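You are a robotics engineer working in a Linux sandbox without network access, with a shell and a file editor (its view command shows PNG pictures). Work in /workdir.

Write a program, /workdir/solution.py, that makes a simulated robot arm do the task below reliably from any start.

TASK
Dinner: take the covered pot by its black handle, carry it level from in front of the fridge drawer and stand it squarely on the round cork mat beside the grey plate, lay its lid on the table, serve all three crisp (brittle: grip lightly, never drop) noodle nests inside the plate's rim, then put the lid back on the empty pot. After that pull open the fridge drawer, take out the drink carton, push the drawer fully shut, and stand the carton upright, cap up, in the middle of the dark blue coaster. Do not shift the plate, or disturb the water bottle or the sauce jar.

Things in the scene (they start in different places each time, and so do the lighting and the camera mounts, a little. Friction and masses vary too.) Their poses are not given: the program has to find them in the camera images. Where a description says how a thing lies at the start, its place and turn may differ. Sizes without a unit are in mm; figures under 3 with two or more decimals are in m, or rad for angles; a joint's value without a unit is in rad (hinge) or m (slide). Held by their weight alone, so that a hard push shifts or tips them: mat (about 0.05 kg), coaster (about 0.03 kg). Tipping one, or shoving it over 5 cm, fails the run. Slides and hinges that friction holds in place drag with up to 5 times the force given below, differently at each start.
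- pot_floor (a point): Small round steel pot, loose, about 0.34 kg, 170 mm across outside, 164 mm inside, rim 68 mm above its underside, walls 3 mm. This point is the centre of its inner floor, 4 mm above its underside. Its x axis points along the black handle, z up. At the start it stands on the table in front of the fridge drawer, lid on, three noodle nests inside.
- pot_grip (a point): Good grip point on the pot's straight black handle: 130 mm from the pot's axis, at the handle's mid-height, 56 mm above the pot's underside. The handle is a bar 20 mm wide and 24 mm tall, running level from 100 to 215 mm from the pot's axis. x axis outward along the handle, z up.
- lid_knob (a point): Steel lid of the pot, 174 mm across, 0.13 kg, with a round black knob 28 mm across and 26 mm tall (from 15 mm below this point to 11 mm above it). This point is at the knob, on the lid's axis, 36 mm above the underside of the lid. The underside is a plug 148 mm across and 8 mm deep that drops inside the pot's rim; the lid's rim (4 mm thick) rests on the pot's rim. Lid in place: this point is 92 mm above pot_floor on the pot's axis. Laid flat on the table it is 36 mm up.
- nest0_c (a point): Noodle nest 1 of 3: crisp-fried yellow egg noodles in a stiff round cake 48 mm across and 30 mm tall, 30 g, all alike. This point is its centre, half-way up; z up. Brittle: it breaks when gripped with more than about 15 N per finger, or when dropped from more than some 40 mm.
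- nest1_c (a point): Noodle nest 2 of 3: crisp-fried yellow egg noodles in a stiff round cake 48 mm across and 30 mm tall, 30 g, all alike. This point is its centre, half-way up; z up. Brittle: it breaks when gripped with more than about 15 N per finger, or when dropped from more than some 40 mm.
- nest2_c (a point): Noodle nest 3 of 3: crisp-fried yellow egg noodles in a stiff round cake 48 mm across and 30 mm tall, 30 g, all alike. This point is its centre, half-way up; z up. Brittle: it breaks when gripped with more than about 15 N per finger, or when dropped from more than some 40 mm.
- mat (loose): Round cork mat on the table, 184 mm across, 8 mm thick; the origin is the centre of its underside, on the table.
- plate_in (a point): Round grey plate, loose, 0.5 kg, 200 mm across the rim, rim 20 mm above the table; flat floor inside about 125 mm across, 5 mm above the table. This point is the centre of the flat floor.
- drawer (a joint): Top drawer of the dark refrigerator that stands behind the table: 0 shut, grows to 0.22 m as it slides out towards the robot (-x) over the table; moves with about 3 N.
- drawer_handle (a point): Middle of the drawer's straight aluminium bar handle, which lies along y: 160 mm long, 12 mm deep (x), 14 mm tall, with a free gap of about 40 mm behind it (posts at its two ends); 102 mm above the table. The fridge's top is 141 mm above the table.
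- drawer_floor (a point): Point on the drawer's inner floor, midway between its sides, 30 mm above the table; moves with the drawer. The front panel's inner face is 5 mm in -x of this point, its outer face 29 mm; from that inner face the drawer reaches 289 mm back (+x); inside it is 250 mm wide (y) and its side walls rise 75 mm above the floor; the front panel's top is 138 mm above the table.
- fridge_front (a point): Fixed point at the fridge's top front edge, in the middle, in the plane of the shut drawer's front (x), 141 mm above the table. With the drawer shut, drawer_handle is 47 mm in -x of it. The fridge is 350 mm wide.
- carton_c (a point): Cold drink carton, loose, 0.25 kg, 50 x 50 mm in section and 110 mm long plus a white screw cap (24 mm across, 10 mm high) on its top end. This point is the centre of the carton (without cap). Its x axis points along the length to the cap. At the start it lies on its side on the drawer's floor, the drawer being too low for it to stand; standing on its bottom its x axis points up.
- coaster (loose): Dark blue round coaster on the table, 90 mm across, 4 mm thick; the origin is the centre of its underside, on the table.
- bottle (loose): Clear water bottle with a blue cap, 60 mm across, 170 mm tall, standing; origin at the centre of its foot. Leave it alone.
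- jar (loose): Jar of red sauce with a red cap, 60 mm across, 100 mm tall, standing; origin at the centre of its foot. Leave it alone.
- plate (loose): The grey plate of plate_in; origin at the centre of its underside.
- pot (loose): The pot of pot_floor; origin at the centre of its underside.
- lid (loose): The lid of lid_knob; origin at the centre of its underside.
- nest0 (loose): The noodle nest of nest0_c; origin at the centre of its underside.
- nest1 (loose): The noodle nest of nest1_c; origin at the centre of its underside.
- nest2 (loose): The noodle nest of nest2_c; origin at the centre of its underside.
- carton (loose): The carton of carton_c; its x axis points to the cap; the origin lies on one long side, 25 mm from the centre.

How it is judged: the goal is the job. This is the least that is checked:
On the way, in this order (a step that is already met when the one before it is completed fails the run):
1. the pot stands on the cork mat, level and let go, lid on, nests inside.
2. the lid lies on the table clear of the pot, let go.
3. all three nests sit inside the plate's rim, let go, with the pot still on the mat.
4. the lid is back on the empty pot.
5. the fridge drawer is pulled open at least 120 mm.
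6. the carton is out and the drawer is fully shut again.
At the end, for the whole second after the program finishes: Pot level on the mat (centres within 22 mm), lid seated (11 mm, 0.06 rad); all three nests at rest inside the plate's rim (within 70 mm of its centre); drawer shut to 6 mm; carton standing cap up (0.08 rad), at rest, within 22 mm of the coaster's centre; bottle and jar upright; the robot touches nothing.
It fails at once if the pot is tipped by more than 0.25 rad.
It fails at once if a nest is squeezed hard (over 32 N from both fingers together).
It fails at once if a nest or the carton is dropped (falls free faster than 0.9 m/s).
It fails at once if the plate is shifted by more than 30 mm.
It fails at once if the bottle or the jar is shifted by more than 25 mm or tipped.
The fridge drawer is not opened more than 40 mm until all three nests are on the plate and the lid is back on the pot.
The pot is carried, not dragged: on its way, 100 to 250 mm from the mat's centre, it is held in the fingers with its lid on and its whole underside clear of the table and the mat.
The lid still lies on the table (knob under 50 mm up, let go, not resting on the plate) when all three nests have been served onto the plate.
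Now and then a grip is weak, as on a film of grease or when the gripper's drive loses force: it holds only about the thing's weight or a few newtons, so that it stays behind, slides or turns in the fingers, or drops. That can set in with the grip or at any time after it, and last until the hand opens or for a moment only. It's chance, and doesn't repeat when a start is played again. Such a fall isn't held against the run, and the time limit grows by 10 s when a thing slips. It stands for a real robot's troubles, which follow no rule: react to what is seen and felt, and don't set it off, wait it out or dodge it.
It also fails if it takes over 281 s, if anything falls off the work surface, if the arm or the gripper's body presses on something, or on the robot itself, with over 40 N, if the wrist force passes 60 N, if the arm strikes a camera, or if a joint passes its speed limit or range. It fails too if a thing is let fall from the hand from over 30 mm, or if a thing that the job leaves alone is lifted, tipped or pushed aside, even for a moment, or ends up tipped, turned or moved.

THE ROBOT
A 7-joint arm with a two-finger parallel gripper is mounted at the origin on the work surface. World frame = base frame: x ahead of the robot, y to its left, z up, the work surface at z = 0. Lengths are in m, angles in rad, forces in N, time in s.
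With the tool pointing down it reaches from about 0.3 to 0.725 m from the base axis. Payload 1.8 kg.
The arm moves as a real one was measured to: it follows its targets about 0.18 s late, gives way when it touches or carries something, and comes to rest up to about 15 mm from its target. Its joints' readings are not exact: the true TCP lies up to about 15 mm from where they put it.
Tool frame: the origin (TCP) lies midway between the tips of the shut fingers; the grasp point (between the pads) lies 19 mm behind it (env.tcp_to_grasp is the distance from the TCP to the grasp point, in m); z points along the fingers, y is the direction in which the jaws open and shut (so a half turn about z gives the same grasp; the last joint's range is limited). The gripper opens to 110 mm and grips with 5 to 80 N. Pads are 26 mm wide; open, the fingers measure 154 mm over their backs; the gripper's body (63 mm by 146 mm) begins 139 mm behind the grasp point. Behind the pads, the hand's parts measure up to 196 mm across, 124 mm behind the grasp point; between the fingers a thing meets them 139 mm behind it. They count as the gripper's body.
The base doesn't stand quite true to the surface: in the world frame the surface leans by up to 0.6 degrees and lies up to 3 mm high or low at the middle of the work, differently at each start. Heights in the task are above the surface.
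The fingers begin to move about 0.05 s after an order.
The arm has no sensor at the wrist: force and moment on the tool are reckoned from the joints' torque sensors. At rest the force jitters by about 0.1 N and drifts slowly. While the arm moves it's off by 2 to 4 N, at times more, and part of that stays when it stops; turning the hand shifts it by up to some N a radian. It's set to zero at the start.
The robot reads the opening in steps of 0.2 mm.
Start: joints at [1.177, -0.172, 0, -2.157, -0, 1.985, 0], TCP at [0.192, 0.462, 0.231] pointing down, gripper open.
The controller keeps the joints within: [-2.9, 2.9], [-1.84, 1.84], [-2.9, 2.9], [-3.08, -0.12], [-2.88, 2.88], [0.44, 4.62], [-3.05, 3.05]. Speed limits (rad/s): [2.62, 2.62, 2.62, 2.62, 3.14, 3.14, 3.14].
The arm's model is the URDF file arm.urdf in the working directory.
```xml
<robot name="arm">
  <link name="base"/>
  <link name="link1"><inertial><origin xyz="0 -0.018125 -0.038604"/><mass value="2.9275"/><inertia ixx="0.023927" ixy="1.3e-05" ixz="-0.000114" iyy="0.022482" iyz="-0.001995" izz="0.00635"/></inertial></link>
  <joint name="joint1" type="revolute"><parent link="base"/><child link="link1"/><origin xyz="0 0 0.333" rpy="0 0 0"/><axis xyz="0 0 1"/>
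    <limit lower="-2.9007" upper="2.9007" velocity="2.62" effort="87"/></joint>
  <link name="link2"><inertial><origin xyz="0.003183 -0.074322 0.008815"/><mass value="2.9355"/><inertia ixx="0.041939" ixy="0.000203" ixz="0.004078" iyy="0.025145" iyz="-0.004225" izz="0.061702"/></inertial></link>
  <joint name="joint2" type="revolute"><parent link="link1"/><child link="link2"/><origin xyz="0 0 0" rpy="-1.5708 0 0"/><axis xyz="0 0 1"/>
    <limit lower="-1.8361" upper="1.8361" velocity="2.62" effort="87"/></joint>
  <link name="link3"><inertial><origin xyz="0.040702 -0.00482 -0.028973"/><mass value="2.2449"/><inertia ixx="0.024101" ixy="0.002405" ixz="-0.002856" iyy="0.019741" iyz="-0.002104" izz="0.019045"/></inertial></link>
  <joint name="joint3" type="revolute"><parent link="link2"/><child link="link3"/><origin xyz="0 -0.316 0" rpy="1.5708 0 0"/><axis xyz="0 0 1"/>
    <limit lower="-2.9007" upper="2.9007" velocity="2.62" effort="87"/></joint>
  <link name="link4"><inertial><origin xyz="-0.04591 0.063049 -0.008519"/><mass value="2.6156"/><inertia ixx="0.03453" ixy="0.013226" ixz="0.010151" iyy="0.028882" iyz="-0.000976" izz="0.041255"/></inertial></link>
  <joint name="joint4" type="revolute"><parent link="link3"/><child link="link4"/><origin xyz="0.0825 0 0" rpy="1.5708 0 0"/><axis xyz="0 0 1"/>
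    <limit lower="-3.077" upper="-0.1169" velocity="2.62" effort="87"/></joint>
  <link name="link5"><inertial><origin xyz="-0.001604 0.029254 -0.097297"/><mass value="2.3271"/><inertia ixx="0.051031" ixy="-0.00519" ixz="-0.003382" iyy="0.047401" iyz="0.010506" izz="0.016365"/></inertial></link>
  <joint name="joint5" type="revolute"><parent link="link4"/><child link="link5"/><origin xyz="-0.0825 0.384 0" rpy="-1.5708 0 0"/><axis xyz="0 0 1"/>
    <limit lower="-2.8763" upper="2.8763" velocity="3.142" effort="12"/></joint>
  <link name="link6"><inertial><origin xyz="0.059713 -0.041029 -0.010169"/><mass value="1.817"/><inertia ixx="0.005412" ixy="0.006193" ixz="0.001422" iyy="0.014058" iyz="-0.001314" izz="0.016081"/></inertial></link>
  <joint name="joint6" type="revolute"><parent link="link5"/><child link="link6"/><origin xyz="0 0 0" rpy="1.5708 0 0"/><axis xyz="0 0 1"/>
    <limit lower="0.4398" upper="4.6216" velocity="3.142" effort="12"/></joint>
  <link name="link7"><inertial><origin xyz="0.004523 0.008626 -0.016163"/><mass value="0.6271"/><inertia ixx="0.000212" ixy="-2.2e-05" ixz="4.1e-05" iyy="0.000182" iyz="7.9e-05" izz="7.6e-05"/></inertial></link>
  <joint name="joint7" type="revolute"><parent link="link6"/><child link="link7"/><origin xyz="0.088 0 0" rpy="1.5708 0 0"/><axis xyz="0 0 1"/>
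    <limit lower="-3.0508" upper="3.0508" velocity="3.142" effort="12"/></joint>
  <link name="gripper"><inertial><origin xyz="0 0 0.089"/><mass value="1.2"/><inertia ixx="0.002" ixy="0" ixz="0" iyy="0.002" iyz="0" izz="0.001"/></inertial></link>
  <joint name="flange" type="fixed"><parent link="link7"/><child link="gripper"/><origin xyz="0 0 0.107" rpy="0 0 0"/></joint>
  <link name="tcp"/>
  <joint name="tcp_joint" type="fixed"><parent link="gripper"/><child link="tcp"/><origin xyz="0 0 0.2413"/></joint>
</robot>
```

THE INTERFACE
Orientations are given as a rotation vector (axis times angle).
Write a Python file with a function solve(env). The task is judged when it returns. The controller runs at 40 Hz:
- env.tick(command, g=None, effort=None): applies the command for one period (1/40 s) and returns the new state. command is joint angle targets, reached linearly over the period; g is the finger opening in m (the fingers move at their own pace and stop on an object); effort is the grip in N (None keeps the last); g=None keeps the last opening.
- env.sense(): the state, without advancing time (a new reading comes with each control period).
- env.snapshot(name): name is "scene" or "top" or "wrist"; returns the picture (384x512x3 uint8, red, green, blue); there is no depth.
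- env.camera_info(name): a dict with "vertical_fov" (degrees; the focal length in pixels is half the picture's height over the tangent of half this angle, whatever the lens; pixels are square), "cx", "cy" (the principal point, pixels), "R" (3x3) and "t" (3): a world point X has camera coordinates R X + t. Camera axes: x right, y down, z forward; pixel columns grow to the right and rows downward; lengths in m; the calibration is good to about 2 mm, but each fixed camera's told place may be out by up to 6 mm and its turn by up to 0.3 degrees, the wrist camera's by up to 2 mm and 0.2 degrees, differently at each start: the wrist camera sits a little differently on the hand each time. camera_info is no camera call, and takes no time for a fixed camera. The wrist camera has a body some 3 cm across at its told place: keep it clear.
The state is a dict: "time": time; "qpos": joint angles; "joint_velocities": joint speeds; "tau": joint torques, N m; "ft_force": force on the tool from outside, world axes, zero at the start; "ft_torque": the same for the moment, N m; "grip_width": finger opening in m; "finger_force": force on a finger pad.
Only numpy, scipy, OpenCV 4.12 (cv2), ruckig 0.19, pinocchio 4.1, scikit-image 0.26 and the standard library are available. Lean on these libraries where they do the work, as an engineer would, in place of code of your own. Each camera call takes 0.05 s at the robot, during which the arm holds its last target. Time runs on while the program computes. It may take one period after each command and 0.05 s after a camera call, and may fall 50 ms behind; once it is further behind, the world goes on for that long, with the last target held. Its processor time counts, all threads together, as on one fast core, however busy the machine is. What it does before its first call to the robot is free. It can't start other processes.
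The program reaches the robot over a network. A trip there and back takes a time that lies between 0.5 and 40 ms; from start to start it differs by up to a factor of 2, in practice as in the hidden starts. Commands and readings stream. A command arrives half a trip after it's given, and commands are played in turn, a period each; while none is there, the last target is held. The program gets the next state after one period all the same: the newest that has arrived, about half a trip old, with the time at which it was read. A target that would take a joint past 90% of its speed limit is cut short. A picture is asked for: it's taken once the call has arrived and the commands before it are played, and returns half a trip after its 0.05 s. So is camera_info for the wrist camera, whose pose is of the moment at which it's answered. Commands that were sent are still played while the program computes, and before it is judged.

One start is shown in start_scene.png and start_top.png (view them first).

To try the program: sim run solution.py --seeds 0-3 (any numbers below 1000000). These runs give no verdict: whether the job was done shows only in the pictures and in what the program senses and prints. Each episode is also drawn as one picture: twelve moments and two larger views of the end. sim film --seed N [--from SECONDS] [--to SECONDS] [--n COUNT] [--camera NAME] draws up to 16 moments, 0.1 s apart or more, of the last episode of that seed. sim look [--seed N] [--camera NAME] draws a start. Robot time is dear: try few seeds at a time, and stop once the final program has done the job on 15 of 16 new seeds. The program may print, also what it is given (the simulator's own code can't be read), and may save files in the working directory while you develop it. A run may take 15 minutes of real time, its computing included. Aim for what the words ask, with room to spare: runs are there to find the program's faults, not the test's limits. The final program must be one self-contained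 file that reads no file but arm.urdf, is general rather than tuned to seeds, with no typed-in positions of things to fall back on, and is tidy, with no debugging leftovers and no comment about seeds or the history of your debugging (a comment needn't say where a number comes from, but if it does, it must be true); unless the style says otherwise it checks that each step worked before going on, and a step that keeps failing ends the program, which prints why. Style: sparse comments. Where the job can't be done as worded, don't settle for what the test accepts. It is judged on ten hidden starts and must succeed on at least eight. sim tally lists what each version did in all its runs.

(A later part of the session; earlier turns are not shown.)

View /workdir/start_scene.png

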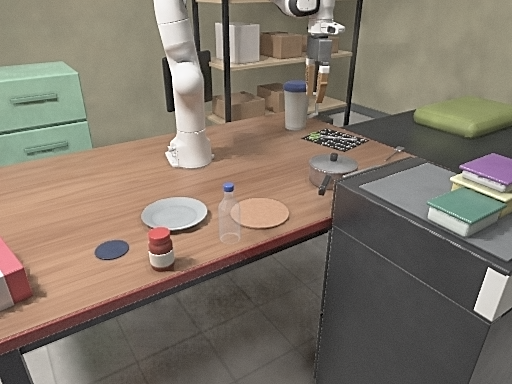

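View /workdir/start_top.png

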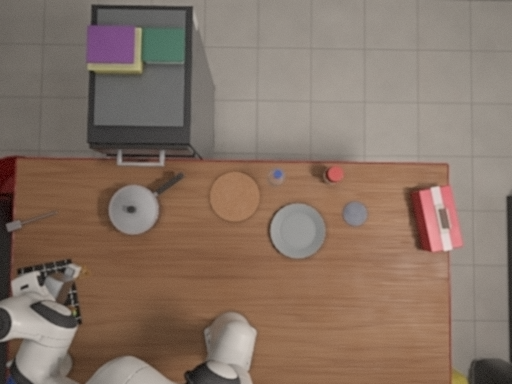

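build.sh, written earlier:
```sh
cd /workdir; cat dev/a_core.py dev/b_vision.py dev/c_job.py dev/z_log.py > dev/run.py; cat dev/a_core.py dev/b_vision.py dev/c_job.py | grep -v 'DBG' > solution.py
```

```bash
cd /workdir; python3 - <<'E'
s=open('dev/a_core.py').read()
s=s.replace("np.clip(q[6], -2.8, 2.8)","np.clip(q[6], -2.9, 2.9)")
s=s.replace('''        return self.holds(size)

    def holds(self, size):
        return abs(self.width - size) < 0.007
''','''        self.wait(0.1)
        self.held = self.width
        return size - 0.009 < self.held < size + 0.006

    def lost(self):
        return abs(self.width - self.held) > 0.007
''')
s=s.replace("self.opening, self.effort = OPEN, 20.0","self.opening, self.effort, self.held = OPEN, 20.0, 0.0")
open('dev/a_core.py','w').write(s)

s=open('dev/b_vision.py').read()
s=s.replace('''redrawn from straight above at the height of its centre. Rows run along x."""

    def __init__(self, view, centre, half, cell):''','''redrawn on a plane through its centre, level unless axes are given. Rows run along x."""

    def __init__(self, view, centre, half, cell, axes=np.eye(3)):''')
s=s.replace("(centre + grid(offsets, offsets, [0.0]))","(centre + grid(offsets, offsets, [0.0]) @ axes.T)")
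s=s.replace("(view.colour[..., 0] < -0.035) & (view.colour[..., 1] > 0.045)","(view.colour[..., 0] < -0.01) & (view.colour[..., 1] > 0.035)")
s=s.replace("np.array([1, 1, 0.001, 10])","np.array([1, 1, 0.0002, 10])")
s=s.replace('''def handle_heading(''','''def lid_score(plan):
    """A circle of the lid's size with a dark knob near its middle."""
    knob = cv2.erode(plan.band(plan.light, 0, 0.008), np.ones((7, 7)))
    return plan.ring(LID_R) + np.clip(plan.band(plan.light, 0.03, 0.06) - knob, 0, 0.5)


def find_lid(view, near, reach, way, postures):
    """Underside's centre and tilt of the lid, for the posture (rim height, tilt towards `way`) that fits best."""
    found, best = None, 0.35
    for height, tilt in postures:
        axes = pin.rpy.rpyToMatrix(0, tilt, way)
        plan = Plan(view, np.r_[near[:2], height], LID_R + reach + 0.01, 0.003, axes)
        centre, _ = plan.best(lid_score(plan), span(plan.points, near) < reach)
        centre, share = fit_circle(view, centre, LID_R, normal=axes[:, 2])
        underside = centre - LID_RIM * axes[:, 2]
        if share > best:
            knob = underside + KNOB_TOP * axes[:, 2]
            seen, knob_share = fit_circle(view, knob, KNOB_R, (0.005, 0.003), axes[:, 2], free_height=False)
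            print("DBG lid", tilt, underside, round(share, 2), seen - knob, round(knob_share, 2))
            if knob_share > 0.5 and span(seen, knob) < 0.005:
                found, best = (underside, tilt), share
        if best > 0.75:
            break
    return found


def handle_heading(''')
s=s.replace('''lambda p: p.ring(LID_R) + grey(p, LID_R)
           + np.clip(p.band(p.light, 0.03, 0.06) - cv2.erode(p.band(p.light, 0, 0.008), np.ones((7, 7))), 0, 0.5), 1.3)''','''lambda p: lid_score(p) + grey(p, LID_R), 1.3)''')
s=s.replace('''def find_nests(''','''def find_bar(view, guess, reach=0.04):
    """The point on the table under the middle of the drawer's bar."""
    plan = Plan(view, guess + BAR_Z * UP, 0.11 + reach, 0.0015)
    place, value = plan.best(bar_score(plan), span(plan.points, guess) < reach)
    print("DBG bar", place, value)
    if value < 0.03:
        raise Retry("the drawer's handle is not to be seen")
    return place - BAR_Z * UP


def find_nests(''')
open('dev/b_vision.py','w').write(s)

s=open('dev/c_job.py').read()
head=s[:s.index("    def attempt(")]
route=s[s.index("    def pot_route("):s.index("    def held_pot(")]
head=head.replace('''BAR_TIP = 0.014
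''','''NEST_TIP = 0.008
BAR_TIP = 0.014
CARTON_LEAN = np.pi / 4
NO_LOAD = np.zeros((0, 3))
''').replace("load=np.zeros((0, 3))","load=NO_LOAD")
head=head.replace('''        self.lid = None
''','''        self.lid, self.lid_tilt, self.lid_spot = self.pot + LID_ON_POT * UP, 0.0, None
        self.served = []
        self.carton = None
''')
head=head.replace('''        if self.lid is not None:
            things += [post(self.lid, LID_R, self.lid[2] + 0.02), post(self.lid, KNOB_R, self.lid[2] + KNOB_TOP)]
        return things
''','''        if self.lid is not None:
            things += [post(self.lid, LID_R, self.lid[2] + 0.02), post(self.lid, KNOB_R, self.lid[2] + KNOB_TOP)]
        if self.carton is not None:
            centre, R = self.carton
            things.append(post(centre, 0.036, centre[2] + 0.065) if R[2, 0] > 0.5 else
                          block(centre, CARTON_L, CARTON_W, centre[2] + CARTON_W / 2, bearing(R[:, 0])))
        return things
''')
head=head.replace('''        self.travel(pose(place - 0.045 * unit(yaw) + height * UP, yaw))
        return self.look()
''','''        self.travel(pose(place - back * unit(yaw) + height * UP, yaw))
        self.arm.opening = OPEN
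        self.arm.wait(0.15)
        return self.look()
''').replace("def look_at(self, place, height, yaw=None):","def look_at(self, place, height, yaw=None, back=0.045):")
head=head.replace('''        things.append(post(self.plate, PLATE_R, self.plate[2] + PLATE_FLOOR + NEST_H))
''','''        things.append(post(self.plate, PLATE_R, self.plate[2] + PLATE_FLOOR + NEST_H))
''')
body='''    # ---- picking and placing

    def achieve(self, name, done, act, tries=TRIES):
        """Look, and act on what is seen, until the step is seen to be done."""
        reason = "it is still not done"
        for left in range(tries, -1, -1):
            try:
                if done():
                    print("DBG done", name, self.arm.state["time"])
                    return
                if left:
                    act()
            except Retry as trouble:
                reason = str(trouble)
                print(f"{self.arm.state['time']:.0f} s, {name}: {reason}")
        raise Failed(f"could not {name}: {reason}")

    def roomiest(self, hands, costs, opening, obstacles, enough):
        """Of the hand poses, the cheapest one that can be reached from above with enough room."""
        points = hand_points(opening)
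        points = np.vstack([placed(points, hands).transpose(1, 0, 2) + z * UP for z in (0, 0.025, 0.05)])
        gaps = distances(points, obstacles).min(0)
        best = np.argmin(np.array(costs) + 100 * np.maximum(enough - gaps, 0))
        print("DBG roomiest", hands[best], gaps[best])
        return hands[best]

    def pick(self, name, grip, opening, size, effort, above=0.045, speed=0.06):
        arm = self.arm
        arm.opening = opening
        self.travel(raised(grip, above))
        arm.settle(0.002)
        if arm.probe(grip, 7, speed) and arm.tip[2] > grip[2] + 0.004:
            self.give_up(opening, f"the fingers met something above the {name}")
        arm.settle()
        if not arm.grip(size, effort):
            self.give_up(opening, f"the {name} is not between the fingers")

    def set_down(self, hand, force, beyond=0.006):
        for _ in range(3):
            if not self.arm.probe(raised(hand, -beyond), force, 0.022) or self.arm.tip[2] < hand[2] + 0.004:
                break
        print("DBG set down", self.arm.tip - hand[:3])

    def let_go(self, opening, rise=0.09):
        self.arm.release(opening)
        self.arm.settle(0.002, 0.4)
        self.arm.move(raised(self.arm.hand, rise), accel=0.7)

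    def give_up(self, opening, reason):
        self.let_go(opening)
        raise Retry(reason)

    # ---- the pot

    def take_bearings(self):
        """Measure the mat and the drawer's bar, and with them the top camera's error."""
        view = self.look_at(np.array([self.bar[0] - 0.08, (self.bar[1] + self.mat[1]) / 2, 0]), 0.3, 0.0)
        mat = self.locate("mat", view, self.mat, MAT_R, MAT_H, 0.05)
        shift, self.mat = mat - self.mat, mat
        for place in (self.top_shift, self.pot, self.lid, self.plate, self.coaster, self.bottle, self.jar, self.bar):
            place += shift
        self.bar = find_bar(view, self.bar)
        return True

    def pot_on_mat(self):
        arm = self.arm
        yaw = near_yaw(self.heading + np.pi, self.pot + POT_GRIP * unit(self.heading))
        view = self.look_at(self.pot, 0.19, yaw, back=0.06)
        self.pot = self.locate("pot", view, self.pot, LID_R, LID_ON_POT + LID_RIM, 0.06)
        self.lid = self.pot + LID_ON_POT * UP
        self.heading = handle_heading(view, self.pot, self.heading, 0.4)
        print("DBG pot", self.pot, self.heading, self.mat)
        if self.pot_slipped and 0.05 < span(self.pot, self.mat) < 0.25:
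            mat, share = fit_circle(self.look_at(self.mat, 0.2, arm.hand[3]), self.mat + MAT_H * UP, MAT_R,
                                    (0.03, 0.012, 0.005, 0.003), free_height=False)
            if share > 0.3:
                self.mat = mat - MAT_H * UP
        return span(self.pot, self.mat) < 0.011

'''+route.replace("start = raised(self.arm.hand, POT_CARRY)","start = self.arm.hand.copy()\n        start[2] = min(self.pot[2], self.mat[2] + 0.004) + HANDLE_Z - TIP_BELOW_HANDLE + POT_CARRY").replace("        return min(routes,","        return [start] + min(routes,")+'''    def held_lid(self, expected):
        """Centre of the lid's rim in the tool frame, or None if it is not near where it is expected."""
        view = self.look()
        tip, R = self.arm.frame()
        centre, share = fit_circle(view, tip + R @ expected, LID_R, (0.016, 0.007, 0.003))
        print("DBG held", R.T @ (centre - tip), share, self.arm.hand[4])
        return R.T @ (centre - tip) if share > 0.25 else None

    def carry_pot(self):
        arm = self.arm
        place = self.pot + POT_GRIP * unit(self.heading) + (HANDLE_Z - TIP_BELOW_HANDLE) * UP
        yaw = arm.hand[3] + wrap(self.heading + np.pi - arm.hand[3])
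        self.pick("handle", pose(place, yaw if abs(yaw - bearing(place)) < 3.2 else near_yaw(yaw, place)),
                  0.046, HANDLE_W, 80, above=0.06, speed=0.08)
        standing = arm.hand.copy()
        route = self.pot_route()
        try:
            self.pot_slipped = True
            rim = self.lift_pot(route[0], in_hand(self.lid + LID_RIM * UP, standing))
            for goal in route[1:]:
                rim = self.bear_pot(np.r_[goal[:4], arm.hand[4]], rim)
            self.pot_slipped = False
            offset = self.mat + (MAT_H + LID_ON_POT + LID_RIM) * UP - placed(rim[None], arm.hand)[0, 0]
            arm.move(arm.hand + np.r_[offset[:2], 0, 0, 0], speed=0.05, accel=0.3)
            self.set_down(raised(arm.hand, offset[2]), 7)
        except Retry:
            arm.move(np.r_[arm.hand[:4], arm.hand[4] / 2], speed=0.05, accel=0.3)
            arm.probe(np.r_[arm.hand[:2], standing[2], arm.hand[3], 0], 12, 0.025)
            raise
        finally:
            self.heading = arm.hand[3] + np.pi
            self.pot = np.r_[(arm.hand[:3] + POT_GRIP * unit(arm.hand[3]))[:2], self.pot[2]]
            if not self.pot_slipped:
                self.pot[2] = self.mat[2] + MAT_H
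            self.lid = self.pot + LID_ON_POT * UP
            self.let_go(0.046)

    def lift_pot(self, hand, rim):
        """Lift, then lean the hand until the pot, which sags in the pads, hangs level."""
        arm = self.arm
        level = rim = self.held_lid(rim)
        hand = np.r_[hand[:4], 0.04]
        for _ in range(4):
            if rim is None or self.weak():
                break
            arm.move(hand, speed=0.05, accel=0.3, stop=self.weak)
            rim = self.held_lid(rim)
            if rim is None:
                break
            sag = (rim[2] - level[2]) / POT_GRIP
            if sag > 0.17:
                break
            if abs(sag - arm.hand[4]) < 0.015:
                return rim
            hand[4] = sag
        raise Retry("the pot does not come up with the hand")

    def weak(self):
        return self.arm.lost() or self.arm.state["finger_force"] < self.arm.effort / 2

    def bear_pot(self, goal, rim):
        """Carry the pot on to the goal, stopping to look at it whenever its weight seems to change."""
        arm = self.arm

        def load():
            wrench = arm.wrench(6)
            return np.array([wrench[2], wrench[3:] @ unit(arm.hand[3] + np.pi / 2)])

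        stopped = True
        while stopped:
            usual = load()
            stopped = arm.move(goal, speed=0.13, accel=0.4, way=about_pot,
                               stop=lambda: self.weak() or (np.abs(load() - usual) > [3.5, 0.33]).any())
            seen = None if self.weak() else self.held_lid(rim)
            if seen is None or abs(seen[2] - rim[2]) > 0.004:
                raise Retry("the pot slipped in the fingers")
        return seen

    # ---- the lid

    def see_lid(self):
        way, table, on_pot = bearing(self.lid_spot - self.pot), self.lid_spot[2], self.pot[2] + LID_ON_POT + LID_RIM
        postures = [(self.lid[2] + LID_RIM, 0), (table + LID_RIM, 0), (on_pot, 0)]
        postures += [(on_pot + 0.004, tilt) for tilt in (0.1, -0.1, -0.2, -0.3, -0.45)]
        postures += [(table + LID_RIM + LID_R * np.sin(tilt), tilt) for tilt in (0.1, 0.25, 0.4, 0.5, 0.6, 0.75, 0.9)]
        for height, reach in ((0.19, 0.05), (0.26, 0.16)):
            view = self.look_at(np.r_[self.lid[:2], table], height, self.lid_yaw)
            found = find_lid(view, self.lid, reach, way, postures)
            if found:
                self.lid, self.lid_tilt = found
                return
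        raise Retry("the lid is not to be seen")

    def lid_on_table(self):
        if not self.lid_moved:
            return False
        self.see_lid()
        others = self.pot_shape(self.pot, self.heading) + [post(self.plate, PLATE_R, 1)]
        return self.lid[2] < self.lid_spot[2] + 0.008 and clearance(rim_points(self.lid, LID_R), others) > 0.015

    def lid_on_pot(self):
        self.see_lid()
        print("DBG seat", self.lid - self.pot)
        return span(self.lid, self.pot) < 0.007 and abs(self.lid[2] - self.pot[2] - LID_ON_POT) < 0.004

    def move_lid(self, goal):
        arm, way = self.arm, bearing(self.lid_spot - self.pot)
        grip = pose(self.lid + KNOB_TIP * pin.rpy.rpyToMatrix(0, self.lid_tilt, way)[:, 2], self.lid_yaw)
        if self.lid_tilt:
            facing = 1 if abs(wrap(way - bearing(self.lid))) < np.pi / 2 else -1
            grip[3:] = near_yaw(way + (facing < 0) * np.pi, self.lid), -facing * self.lid_tilt
        self.pick("knob", grip, 0.056, 2 * KNOB_R, 40, above=0.05)
        self.lid_moved, start, self.lid = True, self.lid, None
        clear = max(self.pot[2] + POT_RIM + 0.016, start[2] + 0.02) + KNOB_TIP
        try:
            if self.lid_tilt:
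                arm.move(np.r_[grip[:2], clear + 0.05, grip[3:]], pose(np.r_[grip[:2], clear + 0.05], self.lid_yaw),
                         speed=0.15, stop=arm.lost)
            over = [pose(np.r_[place[:2], clear], self.lid_yaw) for place in (grip, goal)]
            down = pose(goal + KNOB_TIP * UP, self.lid_yaw)
            if arm.lost() or arm.move(*over, raised(down, 0.016), speed=0.25, accel=0.7, stop=arm.lost):
                self.give_up(0.056, "the lid slipped out")
            rim = self.held_lid((KNOB_TIP - LID_RIM) * UP)
            if rim is None or arm.lost():
                self.give_up(0.056, "the lid slipped out")
            down[:3] = goal + LID_RIM * UP - rotation(down) @ rim
            arm.move(np.r_[down[:2], arm.hand[2:]], speed=0.05)
            arm.settle(0.001)
            self.set_down(down, 3.5)
            self.let_go(0.056, 0.06)
            start = goal
        finally:
            self.lid = np.r_[arm.hand[:2], start[2]]

    def lid_off(self):
        self.lid_spot = self.free_spot(LID_R + 0.035, self.pot)
        self.lid_yaw = self.arm.hand[3]
        self.achieve("lay the lid on the table", self.lid_on_table, lambda: self.move_lid(self.lid_spot))

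    def pot_empty(self):
        view = self.look_at(self.pot, 0.185, self.lid_yaw)
        self.find_open_pot(view)
        if find_nests(view, self.pot + POT_FLOOR * UP, 0.065):
            raise Retry("there is still a nest in the pot")
        return True

    # ---- the nests

    def find_open_pot(self, view):
        rim, share = fit_circle(view, self.pot + POT_RIM * UP, POT_R - 0.001, (0.008, 0.004), free_height=False)
        if share > 0.3:
            self.pot = rim - POT_RIM * UP

    def all_served(self):
        view = self.look_at(self.plate, 0.19)
        plate = self.locate("plate", view, self.plate, PLATE_R, PLATE_RIM)
        if not self.plate_seen:
            for place in (self.coaster, self.jar):
                place += plate - self.plate
        self.plate, self.plate_seen = plate, True
        self.on_plate = find_nests(view, plate + PLATE_FLOOR * UP, PLATE_R - 0.005)
        self.served = [nest for nest in self.on_plate if span(nest, plate) < 0.058]
        print("DBG served", plate, [round(float(span(nest, plate)), 4) for nest in self.on_plate])
        return len(self.served) == 3

    def waiting_nests(self):
        """The nests that are to be served from one place, the others there, and what else is in the way."""
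        astray = [nest for nest in self.on_plate if span(nest, self.plate) >= 0.058]
        if astray:
            rise = np.interp(span(astray[0], self.plate), [0.045, PLATE_R], [0, PLATE_RIM - PLATE_FLOOR])
            return [astray[0] + rise * UP], [nest for nest in self.on_plate if nest is not astray[0]]
        view = self.look_at(self.pot, 0.185)
        self.find_open_pot(view)
        nests = find_nests(view, self.pot + POT_FLOOR * UP, 0.065)
        if nests:
            return nests, nests
        middle = (self.pot + self.plate) / 2
        middle[2] = self.table_height(middle)
        view = self.look_at(middle, 0.36, bearing(middle))
        yellow = [view.at_height(nest + NEST_H / 2 * UP, middle[2] + NEST_H / 2) for nest in find_nests(view, middle, 0.4)]
        nests = [nest - NEST_H / 2 * UP for nest in yellow if span(nest, self.plate) > PLATE_R - 0.01]
        if not nests:
            raise Retry("a nest is not to be found")
        return nests[:1], nests + self.on_plate

    def nest_grip(self, nest, others, yaws):
        in_way = self.fixtures() + [tube(self.pot, POT_INNER_R, POT_R, self.pot[2] + POT_RIM),
                                    self.pot_shape(self.pot, self.heading)[1]]
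        in_way += [post(other, NEST_R, other[2] + NEST_H) for other in others if span(other, nest) > NEST_R]
        hands, costs = [], []
        for yaw, lean, shift in product(yaws, (0, -0.13, 0.13, -0.26, 0.26), (0, -0.004, 0.004)):
            hands.append(pose(nest + (shift + 0.012 * lean) * unit(yaw) + NEST_TIP * UP, yaw, lean))
            costs.append(0.6 * abs(lean) + 50 * abs(shift) + 0.05 * abs(yaw - self.arm.hand[3]))
        return self.roomiest(hands, costs, NEST_OPENING, in_way, 0.008)

    def nest_place(self, offset, grip):
        """Hand pose that puts the held nest on the plate's floor, leaving room for the ones to come."""
        in_way = self.fixtures() + self.pot_shape(self.pot, self.heading)
        in_way += [post(nest, NEST_R, nest[2] + NEST_H) for nest in self.served]
        slots = np.vstack([rim_points(self.plate + PLATE_FLOOR * UP, radius, 36) for radius in (0.034, 0.042, 0.05)])
        awkward = 30 * span(slots, self.plate) + span(slots, self.pot) * -0.5
        for nest in self.served:
            awkward += 8 * np.abs(span(slots, nest) - 0.059) + 200 * np.maximum(0.055 - span(slots, nest), 0)
        hands, costs = [], []
        for slot, yaw in product(np.argsort(awkward)[:8], bearing(self.plate) + np.linspace(-2.4, 2.4, 25)):
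            hand = pose(slots[slot], yaw, grip[4])
            hand[:3] -= rotation(hand) @ offset
            hands.append(hand)
            costs.append(awkward[slot] + 0.05 * abs(yaw - grip[3]))
        return self.roomiest(hands, costs, NEST_OPENING, in_way, 0.012)

    def serve_nest(self):
        arm = self.arm
        nests, others = self.waiting_nests()
        nest = min(nests, key=lambda n: span(n, self.plate))
        grip = self.nest_grip(nest, others, bearing(nest) + np.linspace(-2.2, 2.2, 29))
        arm.opening = NEST_OPENING
        self.travel(raised(grip, 0.085))
        view = self.look()
        self.find_open_pot(view)
        close = find_nests(view, nest, 0.015)
        if close:
            print("DBG nest", nest, close[0] - nest)
            others, nest = [other + close[0] - nest for other in others], close[0]
        grip = self.nest_grip(nest, others, grip[3] + np.linspace(-0.1, 0.1, 3))
        arm.move(raised(grip, 0.075))
        arm.settle(0.002)
        arm.move(raised(grip, 0.034), speed=0.12)
        self.close_on("nest", grip, NEST_OPENING, 2 * NEST_R, NEST_EFFORT, 0.035, least=NEST_H)
        down = self.nest_place(in_hand(nest, arm.hand), grip)
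        clear = self.pot[2] + POT_RIM + NEST_TIP + 0.018
        load = in_hand(np.vstack([rim_points(nest + z * UP, NEST_R, 8) for z in (0, NEST_H)]), arm.hand)
        if (arm.move(np.r_[grip[:2], clear, grip[3:]], speed=0.15, accel=0.6, stop=arm.lost)
                or self.travel(raised(down, 0.045), load, 0.25, arm.lost)
                or arm.move(raised(down, 0.012), speed=0.1, stop=arm.lost)):
            self.give_up(NEST_OPENING, "the nest slipped out")
        arm.settle(0.002)
        self.set_down(down, 3.5, 0.002)
        self.let_go(NEST_OPENING, 0.06)

    # ---- the drawer

    def see_drawer(self):
        """Measure from straight above the bar how far the drawer is out."""
        guess = self.bar - [self.drawer_out, 0, 0]
        view = self.look_at(guess, 0.2, np.pi / 2, back=0.02)
        self.bar_now = find_bar(view, guess, 0.06)
        if not self.drawer_moved:
            self.bar = self.bar_now
        self.drawer_out = self.bar[0] - self.bar_now[0]
        print("DBG drawer", self.drawer_out)
        return self.drawer_out

    def slide_drawer(self, out):
        """Draw the drawer out or push it home; the arm is left soft so that the rails guide it."""
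        arm = self.arm
        grip = pose(self.bar_now + (BAR_Z - BAR_TIP) * UP, np.pi / 2)
        self.pick("drawer's bar", grip, 0.028, BAR_W, 60, above=0.045)
        self.drawer_moved, arm.trimming = True, False
        free = arm.wrench(8)[0]
        goal = np.r_[self.bar[0] - out, grip[1:]]
        arm.move(goal, speed=0.1, accel=0.4, stop=lambda: arm.lost() or abs(arm.wrench()[0] - free) > 30)
        if out == 0 and not arm.lost():
            arm.move(goal + [0.035, 0, 0, 0, 0], speed=0.025, stop=lambda: arm.lost() or free - arm.wrench()[0] > 24)
        arm.wait(0.2)
        self.drawer_out = self.bar[0] - arm.tip[0]
        arm.move(np.r_[arm.tip, grip[3:]], speed=0.05)
        print("DBG slid", self.drawer_out, arm.wrench())
        arm.release(max(0.028, arm.width))
        arm.trimming = True
        arm.move(raised(arm.hand, 0.08))

    # ---- the carton

    def in_drawer(self, place):
        behind_bar = place[0] - self.bar[0] + self.drawer_out
        return self.drawer_out > 0.05 and behind_bar > BAR_TO_FRONT and abs(place[1] - self.bar[1]) < DRAWER_W / 2

    def floor_under(self, place):
        if self.in_drawer(place):
            return np.r_[place[:2], self.bar[2] + DRAWER_FLOOR]
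        if span(place, self.coaster) < COASTER_R:
            return np.r_[place[:2], self.coaster[2] + COASTER_H]
        return np.r_[place[:2], self.table_height(place)]

    def see_carton(self):
        """Look where the carton should be, and from higher up and further round if it is not there."""
        place, self.carton = self.carton_near, None
        for height in (0.2, 0.36, 0.2, 0.2):
            view = self.look_at(self.floor_under(place), height, bearing(place))
            outline = carton_outline(view, self.floor_under(place) + CARTON_W * UP, 0.45)
            if outline is None:
                continue
            place = view.lift(outline.mean(0), self.floor_under(place) + CARTON_W * UP)
            whole = view.clear[outline[:, 1].astype(int), outline[:, 0].astype(int)].all() and outline.min() > 2
            found = find_carton(view, self.floor_under(place), 0.15) if whole and height < 0.3 else None
            if found and abs(self.floor_under(found[0])[2] - self.floor_under(place)[2]) < 0.01:
                self.carton, self.carton_near = found, found[0]
                print("DBG carton", found[0], found[1][:, 0])
                return found
        raise Retry("the carton is not to be seen")

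    def carton_out(self):
        centre, _ = self.see_carton()
        return centre[0] < self.bar[0] - DRAWER_TRAVEL - 0.12 or abs(centre[1] - self.bar[1]) > FRIDGE_W / 2 + 0.08

    def take_carton(self, grip, opening):
        """Grip the carton; returns its centre and axes in the tool frame."""
        centre, R = self.carton
        self.pick("carton", grip, opening, CARTON_W, 40, above=0.055 + 0.04 * (R[2, 0] > 0.5), speed=0.07)
        self.carton = None
        return in_hand(centre, grip), rotation(grip).T @ R

    def carry_carton(self, dropped):
        self.carton_near = self.arm.tip
        if dropped or self.arm.lost():
            self.give_up(0.076, "the carton slipped out")

    def held_carton(self, centre, R):
        """The carton's pose in the tool frame after sliding and turning between the pads."""
        view = self.look()
        tip, tool = self.arm.frame()

        def moved(x):
            return centre + [x[0], x[1], x[2]], pin.rpy.rpyToMatrix(0, x[3], 0) @ R

        def frame(x):
            return tip + tool @ moved(x)[0], tool @ moved(x)[1]

        outline = carton_outline(view, frame(np.zeros(4))[0], 0.12)
        if outline is None:
            return None
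        fits = [fit_carton(view, outline, frame, np.array([0, 0, 0, turn]), np.array([0.01, 0.005, 0.01, 1.0]))
                for turn in (0, -0.5, 0.5)]
        x, misfit = min(fits, key=lambda fit: fit[1] + 0.001 * abs(fit[0][3]))
        print("DBG held carton", x, misfit)
        return moved(x) if misfit < 0.004 else None

    def lay_carton(self):
        """Lay the carton on bare table near the coaster, cap outwards, ready to be stood up."""
        arm, (centre, R) = self.arm, self.carton
        spot = self.carton_spot
        hands, costs = [], []
        for flip, lean, shift in product((0, np.pi), (0, -0.2, 0.2), (0, -0.008, 0.008, -0.016, 0.016)):
            yaw = near_yaw(bearing(R[:, 0]) + flip, centre)
            hands.append(pose(centre + (shift + 0.019 * lean) * unit(yaw) - 0.014 * UP, yaw, lean))
            costs.append(0.1 * flip + abs(lean) + 20 * abs(shift) + 30 * max(abs(yaw - bearing(centre)) - 2.8, 0))
        self.carton = None
        grip = self.roomiest(hands, costs, 0.068, self.obstacles(), 0.01)
        self.carton = centre, R
        held = self.take_carton(grip, 0.068)
        flipped = held[1][0, 0] < 0
        down = pose(spot + CARTON_W / 2 * UP, bearing(spot) + 2.6 * flipped * np.sign(grip[3] - bearing(grip)), grip[4])
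        down[:3] -= rotation(down) @ held[0]
        route = [np.r_[grip[:2], self.bar[2] + FRIDGE_H + 0.035, grip[3:]]]
        if span(grip, down) > 0.3:
            for share in (0.1, 0.8):
                via = straight(route[0], down, np.array([share]))[0]
                via[:3] = 0.32 * unit(bearing(grip) + share * (bearing(down) - bearing(grip))) + route[0][2] * UP
                route.append(via)
        route += [np.r_[down[:2], route[0][2] - 0.05, down[3:]], raised(down, 0.05)]
        self.carry_carton(arm.move(route[0], speed=0.2, accel=0.7, stop=arm.lost))
        self.carry_carton(arm.move(*route[1:], speed=0.3, accel=0.7, way=swing, stop=arm.lost))
        self.lower_carton(held, spot, 0.0)

    def lower_carton(self, held, place, pitch):
        """Put the carton down on the place with its length at this pitch, however it now sits in the hand."""
        arm = self.arm
        seen = self.held_carton(*held)
        self.carry_carton(False)
        centre, R = seen or held
        down = arm.hand.copy()
        axis = rotation(np.r_[0, 0, 0, 0, down[4]]) @ R[:, 0]
        turn = wrap(2 * (pitch - np.arctan2(axis[2], axis[0]))) / 2
        down[4] = np.clip(down[4] + turn, -1.0, 1.05)
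        corners = (centre + CARTON_CORNERS @ R.T) @ rotation(down).T
        down[:3] = place - np.r_[corners.mean(0)[:2], corners[:, 2].min()]
        print("DBG lower", turn, down)
        arm.move(np.r_[down[:2], max(arm.hand[2], down[2] + 0.02), down[3:]], speed=0.15)
        self.carry_carton(arm.move(raised(down, 0.014 if seen else 0.04), speed=0.08, stop=arm.lost))
        arm.settle(0.002)
        self.set_down(down, 5, 0.012)
        self.carton_near = place
        self.let_go(0.076, 0.12)

    def carton_on_coaster(self):
        if not self.coaster_seen:
            view = self.look_at(self.coaster, 0.2, bearing(self.coaster))
            self.coaster = self.locate("coaster", view, self.coaster, COASTER_R, COASTER_H)
            cap = find_circle(view, self.jar + JAR_H * UP, BOTTLE_R, 0.02)
            print("DBG coaster", self.coaster, self.jar, cap)
            if cap is not None:
                self.jar[:2] = view.at_height(cap, self.coaster[2] + JAR_H)[:2]
            self.coaster_seen = True
        centre, R = self.see_carton()
        print("DBG off centre", centre - self.coaster)
        return R[2, 0] > 0.5 and span(centre, self.coaster) < 0.012

    def leaning_grip(self, centre, yaw, lean):
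        hand = pose(centre + 0.005 * UP, yaw, lean)
        hand[:3] += self.env.tcp_to_grasp * rotation(hand)[:, 2]
        return hand

    def stand_carton(self):
        """Grip the lying carton leaning over its cap; a quarter turn of the hand then stands it up."""
        arm, (centre, R) = self.arm, self.carton
        self.carton = None
        in_way, aim = self.obstacles(), self.coaster + COASTER_H * UP
        self.carton = centre, R
        if R[2, 0] > 0.5:
            yaws = [near_yaw(bearing(R[:, 1]) + k * np.pi / 2, centre) for k in range(4)]
            hands = [self.leaning_grip(centre, yaw, CARTON_LEAN) for yaw in yaws]
            grip = self.roomiest(hands, [(yaw - bearing(centre)) ** 2 for yaw in yaws], 0.076, in_way, 0.01)
        else:
            grip = self.leaning_grip(centre, near_yaw(bearing(R[:, 0]), centre), -CARTON_LEAN)
            if (abs(grip[3] - bearing(centre)) > 0.9 or not 0.33 < span(centre) < 0.53
                    or clearance(placed(hand_points(0.076), grip), in_way) < 0.01):
                return self.lay_carton()
        held = self.take_carton(grip, 0.076)
        turns = np.linspace(-0.9, 0.9, 19)
        hands = [self.leaning_grip(aim + CARTON_L / 2 * UP, bearing(aim) + turn, CARTON_LEAN) for turn in turns]
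        down = self.roomiest(hands, 0.3 * np.abs(turns), 0.076, in_way, 0.025)
        if R[2, 0] < 0.5:
            self.carry_carton(arm.move(raised(grip, 0.06), speed=0.15, stop=arm.lost))
            upright = pose(max(span(grip), 0.52) * unit(bearing(grip)) + (down[2] + 0.035) * UP, bearing(grip), CARTON_LEAN)
            self.carry_carton(arm.move(upright, speed=0.22, accel=0.5, stop=arm.lost))
        load = held[0] + CARTON_CORNERS @ held[1].T
        self.carry_carton(self.travel(raised(down, 0.035), load, 0.2, arm.lost))
        self.lower_carton(held, aim, np.pi / 2)

    def run(self):
        def look_again():
            self.arm.wait(0.3)

        self.achieve("find the mat and the drawer", self.take_bearings, look_again)
        self.achieve("stand the pot on the mat", self.pot_on_mat, self.carry_pot)
        self.lid_off()
        self.achieve("serve the nests", self.all_served, self.serve_nest, TRIES + 3)
        self.achieve("see the pot empty", self.pot_empty, look_again, 1)
        self.achieve("put the lid back", self.lid_on_pot, lambda: self.move_lid(self.pot + LID_ON_POT * UP))
        self.achieve("open the drawer", lambda: self.see_drawer() > DRAWER_TRAVEL - 0.035,
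                     lambda: self.slide_drawer(DRAWER_TRAVEL))
        self.carton_near = self.bar_now + [0.15, 0, 0]
        self.carton_spot = self.free_spot(0.13, self.coaster, [post(self.coaster, COASTER_R, 1)], (0.4, 0.48))
        self.achieve("take the carton out", self.carton_out, self.lay_carton)
        self.achieve("shut the drawer", lambda: self.see_drawer() < 0.003, lambda: self.slide_drawer(0))
        self.achieve("stand the carton on the coaster", self.carton_on_coaster, self.stand_carton)


def solve(env):
    try:
        Dinner(env).run()
    except Failed as reason:
        print("Stopped:", reason)
'''
body=body.replace('''        arm.settle(0.002)
        if arm.probe(grip, 7, speed) and''','''        self.close_on(name, grip, opening, size, effort, speed)

    def close_on(self, name, grip, opening, size, effort, speed, least=None):
        arm = self.arm
        arm.settle(0.002)
        if arm.probe(grip, 7, speed) and''').replace("if not arm.grip(size, effort):","if not (least or size) - 0.009 < arm.grip(size, effort) < size + 0.006:")
head=head.replace("NEST_TIP = 0.008","NEST_TIP, NEST_OPENING, NEST_EFFORT = 0.008, 0.062, 8.0").replace('''        self.served = []
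        self.carton = None
''','''        self.lid_yaw = 0.0
        self.on_plate, self.served = [], []
        self.bar_now = self.carton = self.carton_near = self.carton_spot = None
        self.pot_slipped = self.lid_moved = self.drawer_moved = self.plate_seen = self.coaster_seen = False
''')
open('dev/c_job.py','w').write(head+body)
s=open('dev/a_core.py').read()
s=s.replace("        return size - 0.009 < self.held < size + 0.006\n","        return self.held\n").replace("returns whether it is between the fingers","returns the width at which the fingers stop")
open('dev/a_core.py','w').write(s)
E
sh dev/build.sh; sim run dev/run.py --seeds 1
```

```text
seed 1: ran (222.06 s, 1.18 s of it while the program computed)
  peaks (forces smoothed over 0.04 s; joint_speed as a share of its limit): {'wrist_N': 16.01, 'joint_speed': 0.68}
  printed:
    LOG 4a0c50
    DBG bar [0.6017 0.3255 0.1047] 0.13772358
    DBG done find the mat and the drawer 3.2
    DBG pot [0.5043 0.3003 0.0038] -1.0668862746175467 [ 0.4667 -0.0035  0.0027]
    DBG held [ 0.1214 -0.0016 -0.0364] 0.5333333333333333 0.0
    DBG held [ 0.125   0.0036 -0.0491] 0.3 0.039999999999999994
    DBG held [ 0.1243  0.0064 -0.0657] 0.2833333333333333 -0.10591795543260495
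    DBG held [ 0.1159  0.0075 -0.0736] 0.2833333333333333 -0.24393318838556127
    DBG held [ 0.1108 -0.0021 -0.0565] 0.55 -0.3102551849460493
    24 s, stand the pot on the mat: the pot does not come up with the hand
    DBG pot [0.5028 0.2997 0.0035] -1.055170793445999 [ 0.4667 -0.0035  0.0027]
    DBG held [ 0.1215 -0.0018 -0.0368] 0.5333333333333333 -6.077163357286271e-64
    DBG held [ 0.1239  0.0039 -0.0483] 0.3 0.039999999999999994
    DBG held [ 0.1229  0.0073 -0.0634] 0.25833333333333336 -0.09603389696187693
    DBG held [ 0.161   0.008  -0.2415] 0.0 -0.22164318096102553
    41 s, stand the pot on the mat: the pot does not come up with the hand
    DBG pot [0.502  0.2989 0.0036] -1.0434553122744497 [ 0.4667 -0.0035  0.0027]
    DBG held [ 0.1214 -0.0018 -0.0367] 0.5333333333333333 0.0
    DBG held [ 0.1247  0.0037 -0.0499] 0.3 0.039999999999999994
    DBG held [ 0.123   0.008  -0.0677] 0.275 -0.11043877151160099
    DBG held [ 0.1146  0.009  -0.0782] 0.2833333333333333 -0.2588342174879884
    DBG held [ 0.1088 -0.0025 -0.061 ] 0.55 -0.34626532669597804
    60 s, stand the pot on the mat: the pot does not come up with the hand
    DBG pot [0.5    0.2985 0.0036] -1.0283925507681744 [ 0.4667 -0.0035  0.0027]
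    DBG held [ 0.1216 -0.0015 -0.0366] 0.5333333333333333 0.0
    DBG held [ 0.1214 -0.002  -0.0202] 0.55 0.039999999999999994
    DBG held [ 0.1224 -0.002  -0.0188] 0.55 0.13656413915819485
    DBG held [ 0.1224 -0.0023 -0.0191] 0.55 0.13656413915819485
    DBG held [ 0.1222 -0.0022 -0.0192] 0.55 0.13656413915819485
    DBG set down [ 0.0035 -0.0003  0.0008]
    DBG pot [ 0.4709 -0.0061  0.0126] -2.939919013422429 [ 0.4667 -0.0035  0.0027]
    DBG done stand the pot on the mat 80.7083
    DBG held [-0.0005 -0.001   0.0106] 0.675 3.0385816786431356e-64
    DBG set down [ 0.0011 -0.0002  0.0016]
    DBG lid 0 [0.4426 0.2105 0.0046] 1.0 [0.0005 0.0004 0.    ] 0.72
    DBG done lay the lid on the table 92.6333
    DBG served [ 0.4091 -0.1986  0.0044] []
    DBG roomiest [ 0.5046 -0.0443  0.0246 -0.869   0.26  ] 0.007045915987250531
    DBG nest [ 0.5026 -0.0419  0.0166] [0.0011 0.0024 0.    ]
    DBG roomiest [ 0.5059 -0.0417  0.0246 -0.769   0.26  ] 0.00895416505568146
    DBG roomiest [ 0.3995 -0.2329  0.0174 -0.852   0.26  ] 0.05472105573484748
    DBG set down [ 0.0003 -0.0001  0.0008]
    DBG served [ 0.4117 -0.1978  0.0051] [0.036]
    DBG roomiest [ 0.4274 -0.0123  0.0246  0.1296 -0.26  ] 0.008397167451669157
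    DBG nest [ 0.4305 -0.0119  0.0166] [-0.0032 -0.0013 -0.    ]
    DBG roomiest [ 0.4242 -0.0135  0.0246  0.1296 -0.26  ] 0.008244364288823053
    DBG roomiest [ 0.4439 -0.2003  0.0181  0.9522 -0.26  ] 0.012346788676077934
    DBG set down [ 0.0001 -0.0002  0.0002]
    DBG served [ 0.4079 -0.2003  0.0047] [0.0367, 0.0355]
    DBG roomiest [0.48   0.0277 0.0246 1.3117 0.13  ] 0.009559191920119392
    DBG nest [0.4796 0.0262 0.0166] [-0.0001 -0.0007 -0.    ]
    DBG roomiest [0.4799 0.0271 0.0246 1.3117 0.13  ] 0.00960643331673594
    DBG roomiest [ 0.3871 -0.1755  0.0177 -0.8565  0.13  ] 0.012240508451780076
    DBG set down [ 0.0009 -0.0005  0.0005]
    DBG served [ 0.4117 -0.1978  0.0051] [0.0359, 0.0308, 0.0347]
    DBG done serve the nests 141.5167
    DBG done see the pot empty 143.2
    DBG lid 0 [0.4426 0.2103 0.0045] 1.0 [0.0003 0.0002 0.    ] 0.85
    DBG seat [-0.0291  0.2185 -0.0081]
    DBG held [-0.0014 -0.0013  0.0104] 0.6666666666666666 0.0
    DBG set down [ 0.0017 -0.0001 -0.0002]
    DBG lid 0 [ 0.4739 -0.0089  0.0723] 1.0 [0.0006 0.0004 0.    ] 0.78
    DBG seat [ 0.0022 -0.0007  0.0597]
    DBG done put the lid back 155.8417
    DBG bar [0.5987 0.318  0.1047] 0.15985814
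    DBG drawer 0.0
    DBG slid 0.2026489407391449 [ 1.1454  3.6041 -1.9275  0.1893 -0.1885  0.0324]
    DBG bar [0.3961 0.321  0.1047] 0.16461957
    DBG drawer 0.2026489407391449
    DBG done open the drawer 167.0917
    DBG carton [0.5475 0.311  0.0577] [ 0.9584  0.2853 -0.    ]
    DBG roomiest [0.5475 0.311  0.0437 0.2894 0.    ] 0.04299067266462636
    DBG held carton [-0.0052 -0.0017  0.0066 -0.0684] 0.0005027423465009384
    DBG lower 0.06836659355073427 [ 0.2769 -0.3957  0.0224 -0.9566  0.0684]
    DBG set down [ 0.0001 -0.0002 -0.0046]
    DBG carton [ 0.277  -0.3946  0.0291] [ 0.5745 -0.8185 -0.    ]
    DBG done take the carton out 184.4917
    DBG bar [0.3946 0.321  0.1047] 0.16470274
    DBG drawer 0.2041489407391449
    DBG slid -0.000685143227410534 [ 2.2066  2.3997 -1.8513 -0.1094 -0.118  -0.1363]
    DBG bar [0.5979 0.3165 0.1047] 0.15755841
    DBG drawer 0.0008148567725894118
    DBG done shut the drawer 198.5917
    DBG coaster [ 0.5308 -0.4759  0.0082] [ 0.5851 -0.2866  0.0044] None
    DBG carton [ 0.2773 -0.3944  0.0292] [ 0.579  -0.8153 -0.    ]
    DBG off centre [-0.2535  0.0815  0.021 ]
    DBG roomiest [ 0.5408 -0.4848  0.0588 -0.7309  0.7854] 0.05285515164997767
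    DBG held carton [-0.0056 -0.0015  0.006  -0.0125] 0.00048669705823677013
    DBG lower 0.012503828786831095 [ 0.5359 -0.4824  0.0621 -0.7309  0.7979]
    DBG set down [ 0.0017 -0.0017 -0.0057]
    DBG carton [ 0.5306 -0.4801  0.067 ] [0. 0. 1.]
    DBG off centre [-0.0002 -0.0042  0.0588]
    DBG done stand the carton on the coaster 220.6333
seed 1 drawn, picture: /workdir/pics/film_7_1.png
1 run
```

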